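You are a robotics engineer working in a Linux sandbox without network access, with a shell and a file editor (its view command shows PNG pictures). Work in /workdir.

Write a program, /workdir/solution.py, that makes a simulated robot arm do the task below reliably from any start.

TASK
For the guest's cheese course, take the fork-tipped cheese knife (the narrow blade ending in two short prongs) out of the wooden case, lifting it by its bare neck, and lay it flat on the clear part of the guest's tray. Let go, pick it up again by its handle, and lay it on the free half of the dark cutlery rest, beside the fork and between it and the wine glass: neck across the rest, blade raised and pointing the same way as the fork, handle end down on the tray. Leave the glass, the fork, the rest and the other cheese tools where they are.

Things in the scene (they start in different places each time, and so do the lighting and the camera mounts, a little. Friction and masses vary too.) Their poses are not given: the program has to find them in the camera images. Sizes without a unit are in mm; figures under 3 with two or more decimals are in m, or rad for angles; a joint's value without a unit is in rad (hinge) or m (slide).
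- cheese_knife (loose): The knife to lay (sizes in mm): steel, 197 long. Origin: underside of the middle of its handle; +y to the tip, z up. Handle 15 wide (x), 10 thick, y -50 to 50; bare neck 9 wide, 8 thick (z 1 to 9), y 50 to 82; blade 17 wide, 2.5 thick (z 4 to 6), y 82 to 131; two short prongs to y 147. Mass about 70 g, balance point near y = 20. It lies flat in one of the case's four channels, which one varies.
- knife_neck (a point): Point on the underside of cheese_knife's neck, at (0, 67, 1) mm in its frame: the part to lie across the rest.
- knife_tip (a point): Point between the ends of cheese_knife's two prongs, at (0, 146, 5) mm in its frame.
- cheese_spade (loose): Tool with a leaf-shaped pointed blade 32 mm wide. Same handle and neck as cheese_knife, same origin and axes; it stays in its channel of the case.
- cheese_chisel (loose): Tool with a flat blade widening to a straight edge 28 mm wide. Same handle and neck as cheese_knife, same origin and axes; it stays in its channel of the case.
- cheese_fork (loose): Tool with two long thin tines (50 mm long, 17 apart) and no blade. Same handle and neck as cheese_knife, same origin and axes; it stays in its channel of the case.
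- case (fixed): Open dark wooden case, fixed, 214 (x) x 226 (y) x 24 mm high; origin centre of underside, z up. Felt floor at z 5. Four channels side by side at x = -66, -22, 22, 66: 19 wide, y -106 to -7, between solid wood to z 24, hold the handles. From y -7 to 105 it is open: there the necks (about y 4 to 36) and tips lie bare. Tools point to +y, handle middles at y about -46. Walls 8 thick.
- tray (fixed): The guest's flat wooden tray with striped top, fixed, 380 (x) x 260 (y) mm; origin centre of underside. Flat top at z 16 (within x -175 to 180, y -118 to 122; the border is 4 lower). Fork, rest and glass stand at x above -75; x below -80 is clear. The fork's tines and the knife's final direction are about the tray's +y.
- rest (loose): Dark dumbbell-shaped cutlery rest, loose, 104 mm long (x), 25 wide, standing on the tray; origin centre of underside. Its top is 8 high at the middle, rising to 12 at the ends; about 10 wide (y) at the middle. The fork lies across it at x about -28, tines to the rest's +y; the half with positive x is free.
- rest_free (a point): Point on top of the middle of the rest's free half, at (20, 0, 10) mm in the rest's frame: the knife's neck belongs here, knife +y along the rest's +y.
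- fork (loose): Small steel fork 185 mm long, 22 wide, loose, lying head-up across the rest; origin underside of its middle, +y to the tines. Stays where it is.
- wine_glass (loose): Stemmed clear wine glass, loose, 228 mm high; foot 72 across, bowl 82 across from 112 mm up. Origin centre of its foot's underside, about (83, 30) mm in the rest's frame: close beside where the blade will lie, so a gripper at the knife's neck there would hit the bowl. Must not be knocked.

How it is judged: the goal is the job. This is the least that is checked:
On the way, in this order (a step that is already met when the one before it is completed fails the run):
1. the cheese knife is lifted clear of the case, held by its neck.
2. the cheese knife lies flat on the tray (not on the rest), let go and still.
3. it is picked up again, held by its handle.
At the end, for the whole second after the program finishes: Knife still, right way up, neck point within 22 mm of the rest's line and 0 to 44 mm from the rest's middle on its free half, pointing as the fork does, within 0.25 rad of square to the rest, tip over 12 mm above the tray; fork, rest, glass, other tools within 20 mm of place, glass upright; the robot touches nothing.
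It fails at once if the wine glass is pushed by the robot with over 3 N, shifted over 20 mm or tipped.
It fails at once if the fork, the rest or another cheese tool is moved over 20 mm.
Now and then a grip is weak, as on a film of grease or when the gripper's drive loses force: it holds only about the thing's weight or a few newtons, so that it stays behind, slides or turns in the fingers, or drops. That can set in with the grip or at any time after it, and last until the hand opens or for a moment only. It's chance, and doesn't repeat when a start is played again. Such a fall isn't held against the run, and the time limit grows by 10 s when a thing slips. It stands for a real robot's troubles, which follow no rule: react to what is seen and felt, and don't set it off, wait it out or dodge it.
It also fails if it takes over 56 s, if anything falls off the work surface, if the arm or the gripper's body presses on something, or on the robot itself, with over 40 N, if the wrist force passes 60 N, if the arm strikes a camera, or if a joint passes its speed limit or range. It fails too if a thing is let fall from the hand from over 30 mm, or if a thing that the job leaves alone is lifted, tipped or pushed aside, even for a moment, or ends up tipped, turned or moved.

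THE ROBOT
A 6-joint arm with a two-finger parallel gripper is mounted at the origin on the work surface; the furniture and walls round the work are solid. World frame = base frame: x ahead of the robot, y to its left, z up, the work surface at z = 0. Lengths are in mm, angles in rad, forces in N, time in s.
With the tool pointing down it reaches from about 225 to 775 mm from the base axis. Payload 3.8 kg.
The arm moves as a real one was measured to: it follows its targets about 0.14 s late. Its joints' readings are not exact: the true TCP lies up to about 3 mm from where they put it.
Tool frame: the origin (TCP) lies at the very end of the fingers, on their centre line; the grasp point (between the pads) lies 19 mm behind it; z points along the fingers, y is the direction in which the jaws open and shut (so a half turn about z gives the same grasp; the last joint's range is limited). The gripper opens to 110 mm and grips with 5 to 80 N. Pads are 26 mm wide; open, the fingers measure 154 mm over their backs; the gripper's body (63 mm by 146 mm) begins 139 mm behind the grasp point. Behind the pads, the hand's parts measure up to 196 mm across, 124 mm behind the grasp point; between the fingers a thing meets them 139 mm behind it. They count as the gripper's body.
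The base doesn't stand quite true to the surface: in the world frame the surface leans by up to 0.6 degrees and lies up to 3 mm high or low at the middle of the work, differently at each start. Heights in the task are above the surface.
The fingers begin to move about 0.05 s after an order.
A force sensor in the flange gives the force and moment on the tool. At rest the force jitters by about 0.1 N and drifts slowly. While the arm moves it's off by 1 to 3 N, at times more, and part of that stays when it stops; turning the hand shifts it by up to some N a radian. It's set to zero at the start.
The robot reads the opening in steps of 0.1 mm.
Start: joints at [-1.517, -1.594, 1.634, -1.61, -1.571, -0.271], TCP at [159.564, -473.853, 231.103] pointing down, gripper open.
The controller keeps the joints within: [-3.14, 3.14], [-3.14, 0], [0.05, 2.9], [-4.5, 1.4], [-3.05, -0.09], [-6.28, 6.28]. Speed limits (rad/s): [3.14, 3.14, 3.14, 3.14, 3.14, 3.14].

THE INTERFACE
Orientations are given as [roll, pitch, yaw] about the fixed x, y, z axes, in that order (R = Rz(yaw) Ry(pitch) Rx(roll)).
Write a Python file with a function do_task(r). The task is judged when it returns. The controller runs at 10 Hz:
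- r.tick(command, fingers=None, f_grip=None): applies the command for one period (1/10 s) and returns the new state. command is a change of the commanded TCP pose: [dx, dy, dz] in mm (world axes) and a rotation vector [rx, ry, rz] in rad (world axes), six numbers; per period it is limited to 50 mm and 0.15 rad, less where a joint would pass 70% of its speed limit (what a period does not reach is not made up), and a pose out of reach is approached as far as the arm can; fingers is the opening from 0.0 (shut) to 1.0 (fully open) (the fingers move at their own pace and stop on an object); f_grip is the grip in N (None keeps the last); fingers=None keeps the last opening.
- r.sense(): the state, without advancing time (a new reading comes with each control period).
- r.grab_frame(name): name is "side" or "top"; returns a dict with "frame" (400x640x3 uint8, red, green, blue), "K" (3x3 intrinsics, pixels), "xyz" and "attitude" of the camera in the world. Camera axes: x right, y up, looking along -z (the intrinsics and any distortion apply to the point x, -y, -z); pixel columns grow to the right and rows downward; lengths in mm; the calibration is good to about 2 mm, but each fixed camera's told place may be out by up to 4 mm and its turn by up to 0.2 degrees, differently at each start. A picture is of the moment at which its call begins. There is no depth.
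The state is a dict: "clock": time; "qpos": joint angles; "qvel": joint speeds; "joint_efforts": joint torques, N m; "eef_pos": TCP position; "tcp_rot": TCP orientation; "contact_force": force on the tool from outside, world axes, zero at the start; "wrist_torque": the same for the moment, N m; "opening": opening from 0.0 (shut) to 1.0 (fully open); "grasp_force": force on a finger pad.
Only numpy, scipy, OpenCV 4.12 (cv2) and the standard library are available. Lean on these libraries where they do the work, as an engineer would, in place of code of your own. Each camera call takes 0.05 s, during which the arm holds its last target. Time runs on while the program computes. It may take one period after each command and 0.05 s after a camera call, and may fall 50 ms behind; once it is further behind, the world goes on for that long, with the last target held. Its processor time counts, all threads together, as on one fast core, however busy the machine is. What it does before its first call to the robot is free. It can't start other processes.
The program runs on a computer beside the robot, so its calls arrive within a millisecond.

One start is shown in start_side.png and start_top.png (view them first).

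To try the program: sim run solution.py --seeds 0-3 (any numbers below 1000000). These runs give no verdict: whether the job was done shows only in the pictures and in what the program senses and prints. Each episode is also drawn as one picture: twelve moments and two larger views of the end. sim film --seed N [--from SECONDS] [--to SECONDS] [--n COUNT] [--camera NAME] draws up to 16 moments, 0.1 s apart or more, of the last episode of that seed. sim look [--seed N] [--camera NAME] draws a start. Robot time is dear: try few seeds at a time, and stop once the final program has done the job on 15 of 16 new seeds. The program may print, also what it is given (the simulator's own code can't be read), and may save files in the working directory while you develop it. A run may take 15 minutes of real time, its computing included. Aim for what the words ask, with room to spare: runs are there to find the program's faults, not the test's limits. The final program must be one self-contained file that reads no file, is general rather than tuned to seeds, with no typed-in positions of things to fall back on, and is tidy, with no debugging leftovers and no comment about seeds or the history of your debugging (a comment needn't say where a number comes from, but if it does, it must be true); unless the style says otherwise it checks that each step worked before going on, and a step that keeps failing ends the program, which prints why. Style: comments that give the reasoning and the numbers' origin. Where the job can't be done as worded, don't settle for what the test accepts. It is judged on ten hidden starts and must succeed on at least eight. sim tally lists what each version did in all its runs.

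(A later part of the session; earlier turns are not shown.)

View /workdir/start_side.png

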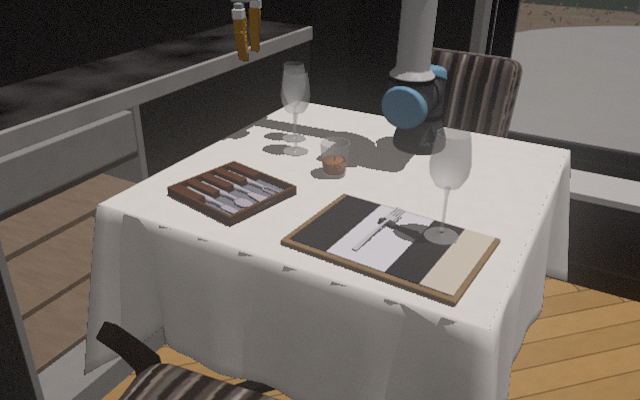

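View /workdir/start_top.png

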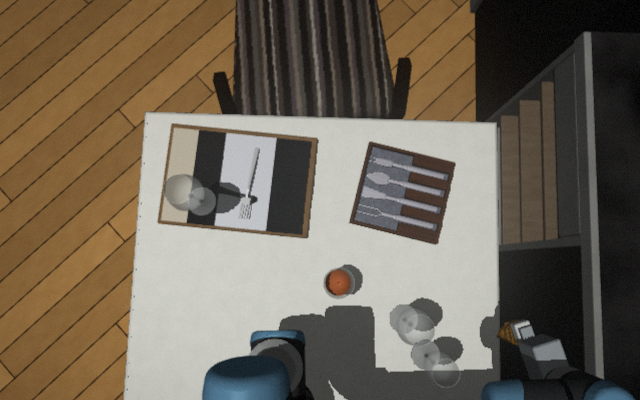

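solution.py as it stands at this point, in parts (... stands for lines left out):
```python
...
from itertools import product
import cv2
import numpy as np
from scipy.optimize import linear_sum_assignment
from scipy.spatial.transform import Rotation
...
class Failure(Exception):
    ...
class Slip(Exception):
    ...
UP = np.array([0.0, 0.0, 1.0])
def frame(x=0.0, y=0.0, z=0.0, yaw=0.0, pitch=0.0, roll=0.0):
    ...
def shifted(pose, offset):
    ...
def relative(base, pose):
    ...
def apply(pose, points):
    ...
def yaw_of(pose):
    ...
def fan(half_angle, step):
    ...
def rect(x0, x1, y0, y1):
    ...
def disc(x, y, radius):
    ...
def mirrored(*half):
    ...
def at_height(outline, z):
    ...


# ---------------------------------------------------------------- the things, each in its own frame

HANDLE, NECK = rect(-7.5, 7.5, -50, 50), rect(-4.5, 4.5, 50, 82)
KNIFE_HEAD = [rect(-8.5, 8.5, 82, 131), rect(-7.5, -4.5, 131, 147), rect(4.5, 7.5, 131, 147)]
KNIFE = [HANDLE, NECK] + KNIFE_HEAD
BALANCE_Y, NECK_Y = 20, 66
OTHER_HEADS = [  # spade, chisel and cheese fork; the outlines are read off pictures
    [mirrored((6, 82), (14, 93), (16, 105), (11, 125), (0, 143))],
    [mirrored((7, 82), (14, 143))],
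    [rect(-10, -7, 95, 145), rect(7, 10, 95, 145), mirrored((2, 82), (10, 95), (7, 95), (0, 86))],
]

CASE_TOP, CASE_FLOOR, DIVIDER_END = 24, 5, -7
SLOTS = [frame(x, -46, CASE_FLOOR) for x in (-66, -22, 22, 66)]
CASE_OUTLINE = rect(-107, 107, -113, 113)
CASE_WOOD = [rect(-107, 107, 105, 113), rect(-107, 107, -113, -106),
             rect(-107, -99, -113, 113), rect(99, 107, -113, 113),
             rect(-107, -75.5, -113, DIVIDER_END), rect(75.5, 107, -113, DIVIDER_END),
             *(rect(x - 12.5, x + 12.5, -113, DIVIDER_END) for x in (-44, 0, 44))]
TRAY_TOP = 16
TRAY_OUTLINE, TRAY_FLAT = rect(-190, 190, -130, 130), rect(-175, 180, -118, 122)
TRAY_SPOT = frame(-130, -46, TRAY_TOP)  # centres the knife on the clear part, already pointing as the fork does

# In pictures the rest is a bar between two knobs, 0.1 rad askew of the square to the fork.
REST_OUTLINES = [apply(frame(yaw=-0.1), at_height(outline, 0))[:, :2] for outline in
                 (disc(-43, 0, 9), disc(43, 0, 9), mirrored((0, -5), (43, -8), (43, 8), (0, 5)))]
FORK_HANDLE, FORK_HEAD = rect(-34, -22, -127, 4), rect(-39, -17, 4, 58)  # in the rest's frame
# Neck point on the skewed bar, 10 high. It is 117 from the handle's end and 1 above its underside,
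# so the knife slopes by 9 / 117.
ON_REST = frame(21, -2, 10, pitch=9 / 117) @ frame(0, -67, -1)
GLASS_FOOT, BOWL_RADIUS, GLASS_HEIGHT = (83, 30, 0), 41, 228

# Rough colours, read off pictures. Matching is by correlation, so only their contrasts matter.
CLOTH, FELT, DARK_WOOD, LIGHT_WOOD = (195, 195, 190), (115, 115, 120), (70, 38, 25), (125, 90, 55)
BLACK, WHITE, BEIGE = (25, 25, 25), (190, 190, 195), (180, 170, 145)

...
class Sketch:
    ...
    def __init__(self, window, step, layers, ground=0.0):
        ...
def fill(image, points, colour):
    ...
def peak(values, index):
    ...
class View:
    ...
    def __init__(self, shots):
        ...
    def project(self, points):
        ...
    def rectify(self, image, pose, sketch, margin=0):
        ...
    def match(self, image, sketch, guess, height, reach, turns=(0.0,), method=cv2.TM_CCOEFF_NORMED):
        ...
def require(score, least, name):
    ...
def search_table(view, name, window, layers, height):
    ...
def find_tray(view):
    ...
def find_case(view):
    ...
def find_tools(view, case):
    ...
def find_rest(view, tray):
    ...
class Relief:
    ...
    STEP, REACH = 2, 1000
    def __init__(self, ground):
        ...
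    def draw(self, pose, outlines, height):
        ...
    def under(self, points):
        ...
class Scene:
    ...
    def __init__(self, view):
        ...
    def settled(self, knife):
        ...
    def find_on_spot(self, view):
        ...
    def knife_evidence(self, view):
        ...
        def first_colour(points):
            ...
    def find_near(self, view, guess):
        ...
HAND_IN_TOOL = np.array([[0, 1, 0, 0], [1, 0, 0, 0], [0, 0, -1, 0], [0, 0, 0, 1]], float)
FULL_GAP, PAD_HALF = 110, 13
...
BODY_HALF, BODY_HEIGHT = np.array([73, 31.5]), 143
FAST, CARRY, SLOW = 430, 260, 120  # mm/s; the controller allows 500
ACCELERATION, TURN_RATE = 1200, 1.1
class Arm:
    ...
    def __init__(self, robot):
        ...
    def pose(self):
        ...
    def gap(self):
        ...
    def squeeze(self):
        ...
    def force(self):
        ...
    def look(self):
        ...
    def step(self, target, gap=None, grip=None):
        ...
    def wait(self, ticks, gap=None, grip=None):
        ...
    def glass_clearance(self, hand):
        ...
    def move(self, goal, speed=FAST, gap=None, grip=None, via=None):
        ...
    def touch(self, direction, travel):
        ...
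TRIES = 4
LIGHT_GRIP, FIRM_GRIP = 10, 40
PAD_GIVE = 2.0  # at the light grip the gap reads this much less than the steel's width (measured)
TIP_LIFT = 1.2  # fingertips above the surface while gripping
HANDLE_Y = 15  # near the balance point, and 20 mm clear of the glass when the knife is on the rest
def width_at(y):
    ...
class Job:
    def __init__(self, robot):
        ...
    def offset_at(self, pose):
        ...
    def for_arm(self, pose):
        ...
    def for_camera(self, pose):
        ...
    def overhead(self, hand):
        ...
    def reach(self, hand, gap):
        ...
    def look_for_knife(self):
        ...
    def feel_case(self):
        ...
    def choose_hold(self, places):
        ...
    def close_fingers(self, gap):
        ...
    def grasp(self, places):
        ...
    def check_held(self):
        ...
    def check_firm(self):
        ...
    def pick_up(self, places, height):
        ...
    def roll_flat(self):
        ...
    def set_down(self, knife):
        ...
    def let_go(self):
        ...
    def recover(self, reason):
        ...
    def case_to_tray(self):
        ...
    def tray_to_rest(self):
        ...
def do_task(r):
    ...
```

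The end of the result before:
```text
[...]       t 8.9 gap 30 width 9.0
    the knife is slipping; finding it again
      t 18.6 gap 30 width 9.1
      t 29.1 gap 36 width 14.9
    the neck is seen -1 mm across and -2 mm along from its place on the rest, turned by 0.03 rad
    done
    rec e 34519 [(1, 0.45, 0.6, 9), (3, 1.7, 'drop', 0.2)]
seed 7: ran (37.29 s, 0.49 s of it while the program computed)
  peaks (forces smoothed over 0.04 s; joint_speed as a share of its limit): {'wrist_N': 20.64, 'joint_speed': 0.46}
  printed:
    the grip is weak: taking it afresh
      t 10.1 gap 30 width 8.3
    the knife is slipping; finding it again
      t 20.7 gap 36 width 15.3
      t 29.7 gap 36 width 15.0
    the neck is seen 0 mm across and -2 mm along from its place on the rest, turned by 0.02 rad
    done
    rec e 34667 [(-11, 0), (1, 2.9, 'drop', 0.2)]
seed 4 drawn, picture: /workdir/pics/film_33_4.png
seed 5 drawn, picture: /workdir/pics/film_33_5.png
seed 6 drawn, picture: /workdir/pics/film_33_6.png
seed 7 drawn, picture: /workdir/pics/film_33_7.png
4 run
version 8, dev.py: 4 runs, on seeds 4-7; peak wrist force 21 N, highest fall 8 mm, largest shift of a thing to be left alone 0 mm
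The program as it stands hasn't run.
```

```bash
cd /workdir; sed -i 's/^BALANCE_Y, NECK_Y = 20, 66/BALANCE_Y, NECK_Y = 20, 67/; s/@ frame(0, -67, -1)/@ frame(0, -NECK_Y, -1)/' solution.py; wc solution.py; sed -n '1,125p;200,345p' solution.py
```

```bash
cd /workdir; sed -n '345,750p' solution.py; awk 'length>120{print FILENAME": "FNR}' solution.py
```

```text
  741  4564 35598 solution.py
"""Move the fork-tipped cheese knife from its case to the tray, then onto the cutlery rest.

The top camera finds everything by matching drawings of the things to rectified pictures. Camera
and arm can disagree by more than the 3 mm that the pads have to spare on the neck, so the fingers
feel for the fixed case before the first grasp. Each carry is watched, and each laying is checked
in a picture; a knife that has slipped is found again and picked up where it lies.

Lengths are in mm, angles in rad, forces in N. Sizes are from the task's text unless noted.
"""
from itertools import product

import cv2
import numpy as np
from scipy.optimize import linear_sum_assignment
from scipy.spatial.transform import Rotation

cv2.setNumThreads(1)  # processor time of all threads is charged, so more of them gain nothing


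class Failure(Exception):
    """The job cannot go on; the text says why."""


class Slip(Exception):
    """The knife is not held or laid as planned; it has to be looked for."""


# ---------------------------------------------------------------- geometry

UP = np.array([0.0, 0.0, 1.0])


def frame(x=0.0, y=0.0, z=0.0, yaw=0.0, pitch=0.0, roll=0.0):
    """Pose matrix; a positive pitch raises the +y end, a positive roll leans the top towards +x."""
    pose = np.eye(4)
    pose[:3, :3] = Rotation.from_euler("yxz", [roll, pitch, yaw]).as_matrix()
    pose[:3, 3] = x, y, z
    return pose


def shifted(pose, offset):
    return frame(*offset) @ pose


def relative(base, pose):
    return np.linalg.solve(base, pose)


def apply(pose, points):
    return np.asarray(points, float) @ pose[:3, :3].T + pose[:3, 3]


def yaw_of(pose):
    return np.arctan2(pose[1, 0], pose[0, 0])


def fan(half_angle, step):
    count = round(half_angle / step)
    return np.arange(-count, count + 1) * step


def rect(x0, x1, y0, y1):
    return np.array([(x0, y0), (x1, y0), (x1, y1), (x0, y1)], float)


def disc(x, y, radius):
    angles = np.linspace(0, 2 * np.pi, 24, endpoint=False)
    return np.c_[x + radius * np.cos(angles), y + radius * np.sin(angles)]


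def mirrored(*half):
    """Outline that is symmetric about the y axis, from its right half."""
    return np.array(list(half) + [(-x, y) for x, y in half[::-1]], float)


def at_height(outline, z):
    return np.c_[outline, np.full(len(outline), z)]


# ---------------------------------------------------------------- the things, each in its own frame

HANDLE, NECK = rect(-7.5, 7.5, -50, 50), rect(-4.5, 4.5, 50, 82)
KNIFE_HEAD = [rect(-8.5, 8.5, 82, 131), rect(-7.5, -4.5, 131, 147), rect(4.5, 7.5, 131, 147)]
KNIFE = [HANDLE, NECK] + KNIFE_HEAD
BALANCE_Y, NECK_Y = 20, 67
OTHER_HEADS = [  # spade, chisel and cheese fork; the outlines are read off pictures
    [mirrored((6, 82), (14, 93), (16, 105), (11, 125), (0, 143))],
    [mirrored((7, 82), (14, 143))],
    [rect(-10, -7, 95, 145), rect(7, 10, 95, 145), mirrored((2, 82), (10, 95), (7, 95), (0, 86))],
]

CASE_TOP, CASE_FLOOR, DIVIDER_END = 24, 5, -7
SLOTS = [frame(x, -46, CASE_FLOOR) for x in (-66, -22, 22, 66)]
CASE_OUTLINE = rect(-107, 107, -113, 113)
CASE_WOOD = [rect(-107, 107, 105, 113), rect(-107, 107, -113, -106),
             rect(-107, -99, -113, 113), rect(99, 107, -113, 113),
             rect(-107, -75.5, -113, DIVIDER_END), rect(75.5, 107, -113, DIVIDER_END),
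             *(rect(x - 12.5, x + 12.5, -113, DIVIDER_END) for x in (-44, 0, 44))]

TRAY_TOP = 16
TRAY_OUTLINE, TRAY_FLAT = rect(-190, 190, -130, 130), rect(-175, 180, -118, 122)
TRAY_SPOT = frame(-130, -46, TRAY_TOP)  # centres the knife on the clear part, already pointing as the fork does

# In pictures the rest is a bar between two knobs, 0.1 rad askew of the square to the fork.
REST_OUTLINES = [apply(frame(yaw=-0.1), at_height(outline, 0))[:, :2] for outline in
                 (disc(-43, 0, 9), disc(43, 0, 9), mirrored((0, -5), (43, -8), (43, 8), (0, 5)))]
FORK_HANDLE, FORK_HEAD = rect(-34, -22, -127, 4), rect(-39, -17, 4, 58)  # in the rest's frame
# Neck point on the skewed bar, 10 high. It is 117 from the handle's end and 1 above its underside,
# so the knife slopes by 9 / 117.
ON_REST = frame(21, -2, 10, pitch=9 / 117) @ frame(0, -NECK_Y, -1)
GLASS_FOOT, BOWL_RADIUS, GLASS_HEIGHT = (83, 30, 0), 41, 228

# Rough colours, read off pictures. Matching is by correlation, so only their contrasts matter.
CLOTH, FELT, DARK_WOOD, LIGHT_WOOD = (195, 195, 190), (115, 115, 120), (70, 38, 25), (125, 90, 55)
BLACK, WHITE, BEIGE = (25, 25, 25), (190, 190, 195), (180, 170, 145)


# ---------------------------------------------------------------- seeing

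class Sketch:
    """A drawing of the window (x0, x1, y0, y1) of a thing's frame, `step` mm to a pixel."""

    def __init__(self, window, step, layers, ground=0.0):
        self.corner, self.step = np.array(window[::2], float), step
        self.size = np.round((np.array(window[1::2]) - self.corner) / step).astype(int) + 1

def find_tray(view):
    layers = [([TRAY_OUTLINE], LIGHT_WOOD), ([TRAY_FLAT], BLACK),  # the stripes are read off pictures
              ([rect(-85, 46, -118, 122)], WHITE), ([rect(116, 180, -118, 122)], BEIGE)]
    return search_table(view, "the tray", (-208, 208, -144, 144), layers, TRAY_TOP)


def find_case(view):
    window = (-128, 128, -136, 136)
    pose = search_table(view, "the case", window, [([CASE_OUTLINE], FELT), (CASE_WOOD, DARK_WOOD)], CASE_TOP)
    # For the last millimetres, draw the walls' sides as the camera sees them, and match redness
    # against the cloth's colour, which shadows do not change.
    eye = apply(np.linalg.inv(pose), view.eye)
    slant = (CASE_TOP - CASE_FLOOR) / (eye[2] - CASE_FLOOR)
    walls = [cv2.convexHull(np.float32(np.r_[top, top + (eye[:2] - top) * slant]))[:, 0] for top in CASE_WOOD]
    sketch = Sketch(window, 1, [(walls, 1.0)])
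    around = view.rectify(view.rgb, pose @ frame(z=CASE_TOP), sketch)
    cloth = np.median(np.r_[around[0], around[-1]], axis=0)
    redness = (view.rgb / cloth) @ np.float32([1, -0.5, -0.5])
    return view.match(redness, sketch, pose, CASE_TOP, 6, fan(0.025, 0.005))[0]


def find_tools(view, case):
    """Poses of the knife and of the other three tools. Giving each head a channel of its own settles look-alikes."""
    heads = [Sketch((-20, 20, 52, 143), 1, [([NECK] + head, 1.0)]) for head in [KNIFE_HEAD] + OTHER_HEADS]
    scores = np.array([[view.match(view.grey, head, case @ slot, 6, 5)[1] for slot in SLOTS] for head in heads])
    slot, *others = (case @ SLOTS[index] for index in linear_sum_assignment(scores, maximize=True)[1])
    knife, score = view.match(view.grey, Sketch((-14, 14, 44, 142), 0.5, [(KNIFE, 1.0)]), slot, 7, 6)
    require(score, 0.55, "the cheese knife in the case")
    return knife, others


def find_rest(view, tray):
    # The free knob may lie on a black stripe, so it is left out; the fork's head, which hides part
    # of the bar, tells the ends apart. In the logarithm, the glass's shadow leaves contrasts unchanged.
    fork = [rect(-31, -25, -20, 4), FORK_HEAD]
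    sketch = Sketch((-62, 34, -20, 20), 1, [(REST_OUTLINES, 0.0), (fork, 1.0)], 1.0)
    image = np.log(view.grey + 10)
    pose, _ = view.match(image, sketch, tray @ frame(z=TRAY_TOP), 6, 80, fan(0.4, 0.05))
    pose, score = view.match(image, sketch, pose, 6, 4, fan(0.05, 0.01))
    require(score, 0.55, "the cutlery rest")
    return pose


class Relief:
    """Height above the table of what has been drawn into it, on a 2 mm grid over the arm's reach."""

    STEP, REACH = 2, 1000

    def __init__(self, ground):
        self.grid = np.full((2 * self.REACH // self.STEP,) * 2, ground, np.float32)

    def draw(self, pose, outlines, height):
        for outline in outlines:
            fill(self.grid, (apply(pose, at_height(outline, 0))[:, :2] + self.REACH) / self.STEP, pose[2, 3] + height)

    def under(self, points):
        cells = np.round((points[:, :2] + self.REACH) / self.STEP).astype(int)
        return self.grid[cells[:, 1], cells[:, 0]]


class Scene:
    """Where things are, as the top camera tells it."""

    def __init__(self, view):
        self.view = view
        self.tray, self.case = find_tray(view), find_case(view)
        self.knife, tools = find_tools(view, self.case)
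        self.rest = find_rest(view, self.tray)
        self.spot, self.goal = self.tray @ TRAY_SPOT, self.rest @ ON_REST
        self.glass = apply(self.rest, GLASS_FOOT)

        self.fixed, self.loose = Relief(0), Relief(-np.inf)  # what the fingers may touch, and what they must not
        self.fixed.draw(self.tray, [TRAY_OUTLINE], TRAY_TOP - 4)
        self.fixed.draw(self.tray, [TRAY_FLAT], TRAY_TOP)
        self.fixed.draw(self.case, [CASE_OUTLINE], CASE_FLOOR)
        self.fixed.draw(self.case, CASE_WOOD, CASE_TOP)
        for tool, head in zip(tools, OTHER_HEADS):
            self.loose.draw(tool, head, 6)
            self.loose.draw(tool, [HANDLE, NECK], 10)
        self.loose.draw(self.rest, [disc(*GLASS_FOOT[:2], 36)], 5)
        self.loose.draw(self.rest, REST_OUTLINES, 10)
        for y in range(-127, 58, 5):  # the fork slopes from its end on the tray up over the rest
            half = 6 if y < 4 else 11
            self.loose.draw(self.rest, [rect(-28 - half, -28 + half, y, y + 5)], 3 + 11 * (y + 127) / 127)

    def settled(self, knife):
        """The knife's pose with the height and slope that put its balance point lowest on what lies under it."""
        flat = frame(*knife[:2, 3], yaw=yaw_of(knife))
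        along = np.arange(-48.0, 146, 2)
        line = apply(flat, np.outer(along, [0, 1, 0]))
        underside = np.select([along < 50, along < 82], [0, 1], 4)
        support = np.maximum(self.fixed.under(line), self.loose.under(line)) - underside
        slopes = fan(0.4, 0.004)
        heights = np.max(support - np.outer(slopes, along), axis=1)
        best = np.argmin(heights + BALANCE_Y * slopes)
        return flat @ frame(z=heights[best], pitch=np.arctan(slopes[best]))

    def find_on_spot(self, view):
        """The knife where it was meant to be laid, bright on the black stripe."""
        sketch = Sketch((-20, 20, -60, 155), 1, [(KNIFE, 1.0)])
        knife, score = view.match(view.grey, sketch, self.spot, 8, 16, fan(0.1, 0.01))
        if score < 0.8:
            raise Slip("the knife is not where it was laid")
        return knife

    def knife_evidence(self, view):
        """Per pixel, from 0 to 1, how much it looks like steel that was not there in the first picture."""
        first = self.view
        rgb = view.rgb / np.median((view.grey + 1) / (first.grey + 1))  # the exposure adapts to what is in view

        def first_colour(points):
            cols, rows = np.round(first.project(apply(self.knife, points))).astype(int).T
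            return np.median(first.rgb[rows, cols], axis=0)

        steel = first_colour([(0, y, 6) for y in range(90, 125, 5)])
        felt = first_colour([(x, y, 0) for x in (-19, 19) for y in range(56, 80, 4)])
        changed = np.clip((np.abs(rgb - first.rgb).mean(axis=2) - 4) / 12, 0, 1)  # 4 is above the noise
        like_steel = np.exp(-(np.abs(rgb - steel).mean(axis=2) / (0.25 * steel.mean())) ** 2)
        evidence = changed * (0.3 + 0.7 * like_steel)  # steel in a shadow still counts a little
        # Where the knife lay at first, change tells nothing: there it is what is brighter than felt.
        old_place = np.zeros(evidence.shape, np.uint8)
        fill(old_place, first.project(apply(self.knife, at_height(rect(-10, 10, -53, 149), 7))), 1)
        brightness = np.clip((rgb - felt).mean(axis=2) / (steel - felt).mean(), 0, 1)
        return np.where(old_place, brightness, evidence).astype(np.float32)

    def find_near(self, view, guess):
        """The knife wherever it has come to lie, within 130 mm and 1.3 rad of `guess`."""
        evidence = self.knife_evidence(view)
        # The blade can vanish against white, so a missing part costs nothing. What fixes the place
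        # is that there should be nothing beside the knife and, above all, nothing behind its handle.
        layers = [([rect(-21, -13, -50, 147), rect(13, 21, -50, 147)], -0.3),
                  ([rect(-9, 9, -75, -50)], -2.0), (KNIFE, 1.0), ([rect(-7.5, 7.5, -50, -25)], 2.0)]
        knife = guess
        for step, reach, turns in ((3, 130, fan(1.3, 0.05)), (1, 10, fan(0.06, 0.01))):
            sketch = Sketch((-21, 21, -75, 147), step, layers)
            knife, score = view.match(evidence, sketch, self.settled(knife), 8, reach, turns, cv2.TM_CCORR)
        score /= np.maximum(sketch.image, 0).sum()
        require(score, 0.25, "the knife")
        return self.settled(knife)


# ---------------------------------------------------------------- moving

# The "hand" frame is the tool frame turned so that it is level with a knife in the fingers:
# origin at the fingertips, x across the jaws, y along the knife, z up.
```

```text
# origin at the fingertips, x across the jaws, y along the knife, z up.
HAND_IN_TOOL = np.array([[0, 1, 0, 0], [1, 0, 0, 0], [0, 0, -1, 0], [0, 0, 0, 1]], float)
FULL_GAP, PAD_HALF = 110, 13
# Half sizes and height above the fingertips of the hand's widest part. It is 196 across when
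# open; with the gaps used here the 146 of the body is the widest.
BODY_HALF, BODY_HEIGHT = np.array([73, 31.5]), 143
FAST, CARRY, SLOW = 430, 260, 120  # mm/s; the controller allows 500
ACCELERATION, TURN_RATE = 1200, 1.1


class Arm:
    """Smooth moves and guarded touches. It keeps the commanded pose, as the controller takes only changes of it."""

    def __init__(self, robot):
        self.robot = robot
        self.state = robot.sense()
        self.target = self.pose
        self.glass = None
        self.watch = None  # called after every period while the knife is carried

    @property
    def pose(self):
        tool = frame(*self.state["eef_pos"])
        tool[:3, :3] = Rotation.from_euler("xyz", self.state["tcp_rot"]).as_matrix()
        return tool @ HAND_IN_TOOL

    @property
    def gap(self):
        return self.state["opening"] * FULL_GAP

    @property
    def squeeze(self):
        return self.state["grasp_force"]

    @property
    def force(self):
        return np.array(self.state["contact_force"])

    def look(self):
        return View([self.robot.grab_frame("top") for _ in range(3)])

    def step(self, target, gap=None, grip=None):
        turn = Rotation.from_matrix(target[:3, :3] @ self.target[:3, :3].T).as_rotvec()
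        self.state = self.robot.tick(np.r_[target[:3, 3] - self.target[:3, 3], turn],
                                     None if gap is None else gap / FULL_GAP, grip)
        self.target = target
        if self.watch:
            self.watch()

    def wait(self, ticks, gap=None, grip=None):
        """Stand still; returns the mean force over the last two periods."""
        forces = []
        for _ in range(ticks):
            self.step(self.target, gap, grip)
            forces.append(self.force)
        return np.mean(forces[-2:], axis=0)

    def glass_clearance(self, hand):
        """Distance from the hand's body to the wine glass, taken as a cylinder as wide as its bowl."""
        if hand[2, 3] > self.glass[2] + GLASS_HEIGHT + 10:
            return np.inf
        body = hand @ frame(z=BODY_HEIGHT)
        axis = apply(np.linalg.inv(body), [*self.glass[:2], body[2, 3]])
        return np.linalg.norm(np.maximum(np.abs(axis[:2]) - BODY_HALF, 0)) - BOWL_RADIUS

    def move(self, goal, speed=FAST, gap=None, grip=None, via=None):
        """Go to `goal` in a straight line, or on a curve that sets out towards the point `via` and turns late."""
        start = self.target
        first, last = start[:3, 3], goal[:3, 3]
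        middle = (first + last) / 2 if via is None else via
        turn = Rotation.from_matrix(goal[:3, :3] @ start[:3, :3].T).as_rotvec()
        order = 1 if via is None else 2
        # Trapezoidal speed, sized for whichever of travel and turn needs longer.
        length = 2 * max(np.linalg.norm(middle - first), np.linalg.norm(last - middle))
        ramp = min(speed / ACCELERATION, np.sqrt(length / ACCELERATION))
        cruise = max(length / speed, order * np.linalg.norm(turn) / TURN_RATE, ramp, 0.1)
        rates = np.convolve(np.ones(int(np.ceil(10 * cruise))), np.ones(int(10 * ramp) + 1))
        path = []
        for u in np.cumsum(rates) / rates.sum():
            pose = frame(*((1 - u) ** 2 * first + 2 * u * (1 - u) * middle + u ** 2 * last))
            pose[:3, :3] = Rotation.from_rotvec(u ** order * turn).as_matrix() @ start[:3, :3]
            path.append(pose)
        if min(map(self.glass_clearance, path)) < 8:
            raise Failure("the hand would come too near the wine glass")
        unloaded = self.force
        for pose in path:
            self.step(pose, gap, grip)
            if np.linalg.norm(self.force - unloaded) > 28:  # moving and turning alone shift the reading by up to 15
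                self.step(self.pose)
                raise Failure("the hand ran into something")

    def touch(self, direction, travel):
        """Creep along `direction` and stop on the first thing met; returns whether there was one.

        Against the table the arm's target gives 6 N/mm, so 13 mm/s with its lag presses about 15 N.
        The sensor wanders while moving, so the push is measured against the readings just before.
        """
        history = [self.wait(2)] * 4
        count = int(np.ceil(travel / 1.3))
        for tick in range(count + 2):  # two more periods for the lagging arm to arrive
            self.step(shifted(self.target, direction * (travel / count if tick < count else 0)))
            push = (np.mean(history[-5:-2], axis=0) - self.force) @ direction
            history.append(self.force)
            if push > 2.5:
                self.step(shifted(self.pose, -direction * push / 12))  # the reported pose gives 1 mm to 12 N
                return True
        return False


# ---------------------------------------------------------------- the job

TRIES = 4
LIGHT_GRIP, FIRM_GRIP = 10, 40
PAD_GIVE = 2.0  # at the light grip the gap reads this much less than the steel's width (measured)
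TIP_LIFT = 1.2  # fingertips above the surface while gripping
HANDLE_Y = 15  # near the balance point, and 20 mm clear of the glass when the knife is on the rest


def width_at(y):
    return 9 if y == NECK_Y else 15


class Job:
    def __init__(self, robot):
        self.arm = Arm(robot)
        self.scene = Scene(self.arm.look())
        self.arm.glass = self.scene.glass
        # From just above its start the arm hides nothing, and its fingertips pass over the glasses.
        self.lookout = shifted(self.arm.target, 45 * UP)
        # What to add to a place the top camera tells, to get the arm's coordinates for it.
        self.case_offset, self.tray_offset = np.zeros(3), np.zeros(3)
        self.knife = self.scene.knife  # where it was last seen or put down, in the camera's coordinates
        self.hold = None  # the hand's pose in the knife's frame, while the knife is held
        self.firm_gap = None

    def offset_at(self, pose):
        """The camera's offset there, blended from those at the case and at the tray."""
        case, spot = self.scene.case[:2, 3], self.scene.spot[:2, 3]
        share = np.clip((pose[:2, 3] - case) @ (spot - case) / np.sum((spot - case) ** 2), 0, 1)
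        return (1 - share) * self.case_offset + share * self.tray_offset

    def for_arm(self, pose):
        return shifted(pose, self.offset_at(pose))

    def for_camera(self, pose):
        return shifted(pose, -self.offset_at(pose))

    def overhead(self, hand):
        return shifted(hand, (self.lookout[2, 3] - hand[2, 3]) * UP)

    def reach(self, hand, gap):
        """Bring the empty hand to a pose; from the lookout it stays high until it is straight above."""
        if self.arm.target[2, 3] > self.lookout[2, 3] - 1:
            self.arm.move(self.overhead(hand), gap=gap)
        elif np.linalg.norm(self.arm.target[:2, 3] - hand[:2, 3]) > 20:
            self.arm.move(shifted(hand, 25 * UP), gap=gap)
        self.arm.move(hand, gap=gap)

    def look_for_knife(self):
        self.arm.move(self.overhead(self.arm.target))
        self.arm.move(self.lookout)
        self.arm.wait(2)
        self.knife = self.scene.find_near(self.arm.look(), self.knife)

    def feel_case(self):
        """Touch the top and then the ends of the dividers beside the knife, to learn the offset up and along it."""
        arm, case = self.arm, self.scene.case
        lane = case @ frame(x=relative(case, self.scene.knife)[0, 3])
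        arm.move(self.lookout, gap=40)
        self.reach(lane @ frame(0, -32, CASE_TOP + 11), 40)  # surface and arm may be 9 off in height
        if not arm.touch(-UP, 22):
            raise Failure("did not feel the top of the case")
        rise = (arm.target[2, 3] - CASE_TOP) * UP
        lane = shifted(lane, rise)
        arm.move(lane @ frame(0, -32, CASE_TOP + 5))
        arm.move(lane @ frame(0, 19, CASE_TOP + 5), gap=30)
        arm.move(lane @ frame(0, 19, CASE_TOP - 5.5))  # below the wood's top, 3.5 above the handles
        if not arm.touch(-lane[:3, 1], 26):
            raise Failure("did not feel the dividers of the case")
        along = relative(lane, arm.target)[1, 3] - (DIVIDER_END + PAD_HALF)
        self.case_offset = self.tray_offset = rise + along * lane[:3, 1]

    def choose_hold(self, places):
        """The first of the places along the knife where the fingers have room.

        Returns it with the gap to open, and the heights, from the knife's underside, of the fixed
        floor under the fingers and of the lowest point that their tips may go to. A shallow pinch
        flicks the knife away, so a narrow gap is tried before a higher grip is.
        """
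        for highest, spare, y in product((2, 4), (21, 10), places):
            gap = width_at(y) + spare
            hand = self.knife @ frame(y=y)
            points = apply(hand, [(x, v, 0) for x in fan(gap / 2 + 3, 1.5) for v in fan(PAD_HALF + 2, 3)])
            floor = np.max(self.scene.fixed.under(points) - points[:, 2])
            loose = np.max(self.scene.loose.under(points) - points[:, 2])
            # A floor close under the knife is felt for; 6 covers the error in its height.
            lowest = max(loose + 2, floor - 6 if floor > -3 else 0)
            if max(floor + TIP_LIFT, lowest) < highest and self.arm.glass_clearance(hand) > 12:
                return y, gap, floor, lowest
        raise Failure("the knife lies where the fingers have no room to take it")

    def close_fingers(self, gap):
        """Shut lightly, give way sideways if that jams the knife against its channel's wall, then grip firmly.

        Returns the width of what is gripped, read at the light grip, where the pads' give is repeatable.
        """
        arm = self.arm
        for _ in range(TRIES):
            free = arm.wait(3)
            force = arm.wait(3, gap=0, grip=LIGHT_GRIP)
            for _ in range(TRIES):
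                push = (force - free) @ arm.target[:3, 0]
                if abs(push) < 1.2:
                    break
                arm.step(arm.target @ frame(x=np.clip(push / 2.5, -3, 3)))  # sideways the arm gives 1 mm to 2.5 N
                force = arm.wait(3)
            width = arm.gap + PAD_GIVE
            if arm.gap < 3:
                return 0.0
            if arm.squeeze > 0.75 * LIGHT_GRIP:
                arm.wait(2, grip=FIRM_GRIP)
                if arm.squeeze > 0.75 * FIRM_GRIP:
                    return width
            print("the grip is weak: taking it afresh")
            arm.wait(1, gap=gap)
        raise Failure("the gripper does not reach its force")

    def grasp(self, places):
        """Take the knife firmly at one of the places; returns whether it turns out to lie on its edge."""
        arm = self.arm
        y, gap, floor, lowest = self.choose_hold(places)
        above = max(floor, lowest, 0) + 5
        aim = self.for_arm(self.knife) @ frame(y=y)
        inward = 7 if relative(self.knife, self.scene.case)[0, 3] > 0 else -7
        sidesteps = [inward, -2 * inward]  # first away from the case's nearer wall
        slides = [3.5, -7, 10.5]  # along the neck, which is 6 longer than the pads are wide
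        self.reach(aim @ frame(z=13), gap)
        while True:
            arm.move(aim @ frame(z=above), SLOW)
            touched = arm.touch(-aim[:3, 2], above - lowest)
            height = relative(aim, arm.target)[2, 3]
            if touched and height > max(floor, 0) + 5:  # a finger stands on the knife or on a wall
                if not sidesteps:
                    raise Failure("cannot get the fingers down beside the knife")
                arm.move(aim @ frame(z=height + 6), SLOW)
                aim = aim @ frame(x=sidesteps.pop(0))
                arm.move(aim @ frame(z=height + 6), SLOW)
                continue
            if touched:
                arm.step(arm.target @ frame(z=TIP_LIFT))
            excess = self.close_fingers(gap) - width_at(y)
            on_edge = y != NECK_Y and -6 < excess < -3  # the handle is 5 less thick than wide
            if abs(excess) < 1.5 or on_edge:
                self.hold = frame(0, y, max(floor, -3) + TIP_LIFT if touched else height)
                self.firm_gap = arm.gap
                return on_edge
            arm.wait(3, gap=gap)
            if y != NECK_Y or not 0 < excess < 10 or not slides:
                raise Slip(f"the fingers closed on {width_at(y) + excess:.0f} mm instead of {width_at(y)}")
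            # Too wide for the neck: the pads overlap the handle or the blade.
            aim = aim @ frame(relative(aim, arm.target)[0, 3], slides.pop(0))

    def check_held(self):
        if self.arm.squeeze < 0.5 and self.arm.gap < 3:
            raise Slip("the knife fell from the fingers")

    def check_firm(self):
        """In a sound grip the gap is steady to 0.1; it shrinks as the knife turns or slides off the pads."""
        self.check_held()
        if self.arm.squeeze < 0.75 * FIRM_GRIP or abs(self.arm.gap - self.firm_gap) > 0.35:
            raise Slip("the knife is slipping")

    def pick_up(self, places, height):
        """Grasp the knife and lift its underside to `height` above the table, but by at least 20."""
        on_edge = self.grasp(places)
        self.arm.watch = self.check_firm
        self.arm.move(shifted(self.arm.target, max(height - self.knife[2, 3], 20) * UP), SLOW)
        self.arm.wait(1)
        if on_edge:
            self.roll_flat()
            raise Slip("the knife had fallen on its edge and was rolled flat, its upper side being a guess")

    def roll_flat(self):
        """Lean the knife past its tipping angle, atan(5 / 7.5) = 0.59, on the clear part of the tray and let it topple.

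        Its two faces look alike. Both carries go towards its +x, so that is the way it has most likely rolled.
        """
        arm = self.arm
        arm.watch = self.check_held
        upright = self.for_arm(self.scene.spot) @ frame(y=self.hold[1, 3])
        leaning = upright @ frame(roll=-0.85)  # away from the glass
        arm.move(shifted(upright, 38 * UP), CARRY)
        arm.move(shifted(leaning, 14 * UP), SLOW)
        if not arm.touch(-UP, 16):
            raise Failure("felt nothing under the knife")
        arm.move(shifted(arm.target, 4 * UP), SLOW)  # room for the lower finger to open
        arm.watch, self.hold, self.knife = None, None, self.scene.spot
        arm.wait(3, gap=19)
        arm.move(arm.target @ frame(z=25), SLOW)
        arm.move(shifted(upright, 70 * UP))

    def set_down(self, knife):
        """Lower the knife to this pose until it is felt to lie, and let go; returns its pose for the arm."""
        arm = self.arm
        arm.watch = self.check_held
        arm.move(shifted(self.for_arm(knife) @ self.hold, 8 * UP), SLOW)
        arm.wait(1, grip=LIGHT_GRIP)  # so that the knife can turn until both its ends are borne
        if not arm.touch(-UP, 17):
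            raise Failure("felt nothing under the knife")
        arm.wait(1)
        laid = arm.target @ np.linalg.inv(self.hold)
        self.let_go()
        self.knife = knife
        return laid

    def let_go(self):
        self.arm.watch = None
        self.arm.wait(3, gap=width_at(self.hold[1, 3]) + 14)
        self.hold = None

    def recover(self, reason):
        """Find the knife after a slip. If it still hangs in the fingers, even by a corner, it is first put down."""
        print(f"{reason}; finding it again")
        arm = self.arm
        if self.hold is not None:
            arm.watch = None
            arm.wait(2)
            self.knife = self.scene.settled(self.for_camera(arm.target @ np.linalg.inv(self.hold)))
            try:
                self.check_held()
                self.set_down(self.knife)
            except Slip:
                self.let_go()
        self.look_for_knife()

    def case_to_tray(self):
        arm, scene = self.arm, self.scene
        places = (NECK_Y,)
        for _ in range(TRIES):
            try:
                self.pick_up(places, CASE_TOP + 35)
                places = (BALANCE_Y, 0, 35, -20, NECK_Y)  # it is out; if it falls now, the handle is the surer hold
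                hand = shifted(self.for_arm(scene.spot) @ self.hold, 28 * UP)
                # Setting out along the knife's own channel keeps it off the other tools, should it
                # slip; but it must not swing towards the robot's base, where the candle stands.
                way = 0.35 * (hand[:3, 3] - arm.target[:3, 3])
                vias = arm.target[:3, 3] + way, apply(arm.target, (0, np.linalg.norm(way), 0))
                arm.move(hand, CARRY, via=max(vias, key=lambda point: np.hypot(*point[:2])))
                laid = self.set_down(scene.spot)
                arm.move(shifted(arm.target, 35 * UP))
                arm.move(shifted(arm.target, 40 * UP - 230 * scene.tray[:3, 0]))  # out of the top camera's way
                arm.wait(2)
                self.knife = scene.find_on_spot(arm.look())
            except Slip as reason:
                self.recover(reason)
                continue
            # The knife, laid by the arm and seen by the camera, gives the offset next to the rest,
            # unless it is further off than calibration can explain.
            offset = laid[:3, 3] - self.knife[:3, 3]
            if np.linalg.norm(offset - self.tray_offset) < 12:
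                self.tray_offset = offset
            return
        raise Failure("the knife kept slipping on its way to the tray")

    def tray_to_rest(self):
        arm, scene = self.arm, self.scene
        for _ in range(TRIES):
            try:
                self.pick_up((HANDLE_Y, 0, -15, -30), TRAY_TOP + 34)
                # The way leads over the fork, no place to put a slipping knife down: go on while it is held.
                arm.watch = self.check_held
                arm.move(shifted(self.for_arm(scene.goal) @ self.hold, 24 * UP), CARRY)
                self.set_down(scene.goal)
            except Slip as reason:
                self.recover(reason)  # even if it fell in the right place it may be on its edge, so it is laid again
                continue
            self.look_for_knife()
            error = relative(scene.goal, self.knife)
            across, along, _ = apply(error, (0, NECK_Y, 0)) - (0, NECK_Y, 0)
            print(f"the neck is seen {across:.0f} mm across and {along:.0f} mm along from its place on the rest, "
                  f"turned by {yaw_of(error):.2f} rad")
            # Within 11 along, the rest is wholly under the neck; within 10 across, the neck is well
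            # between the rest's middle and its knob.
            if abs(across) < 10 and abs(along) < 11 and abs(yaw_of(error)) < 0.12:
                return
        raise Failure("could not get the knife to lie on the rest")


def do_task(r):
    try:
        job = Job(r)
        job.feel_case()
        job.case_to_tray()
        job.tray_to_rest()
        print("done")
    except Failure as reason:
        print(f"stopped: {reason}")
```

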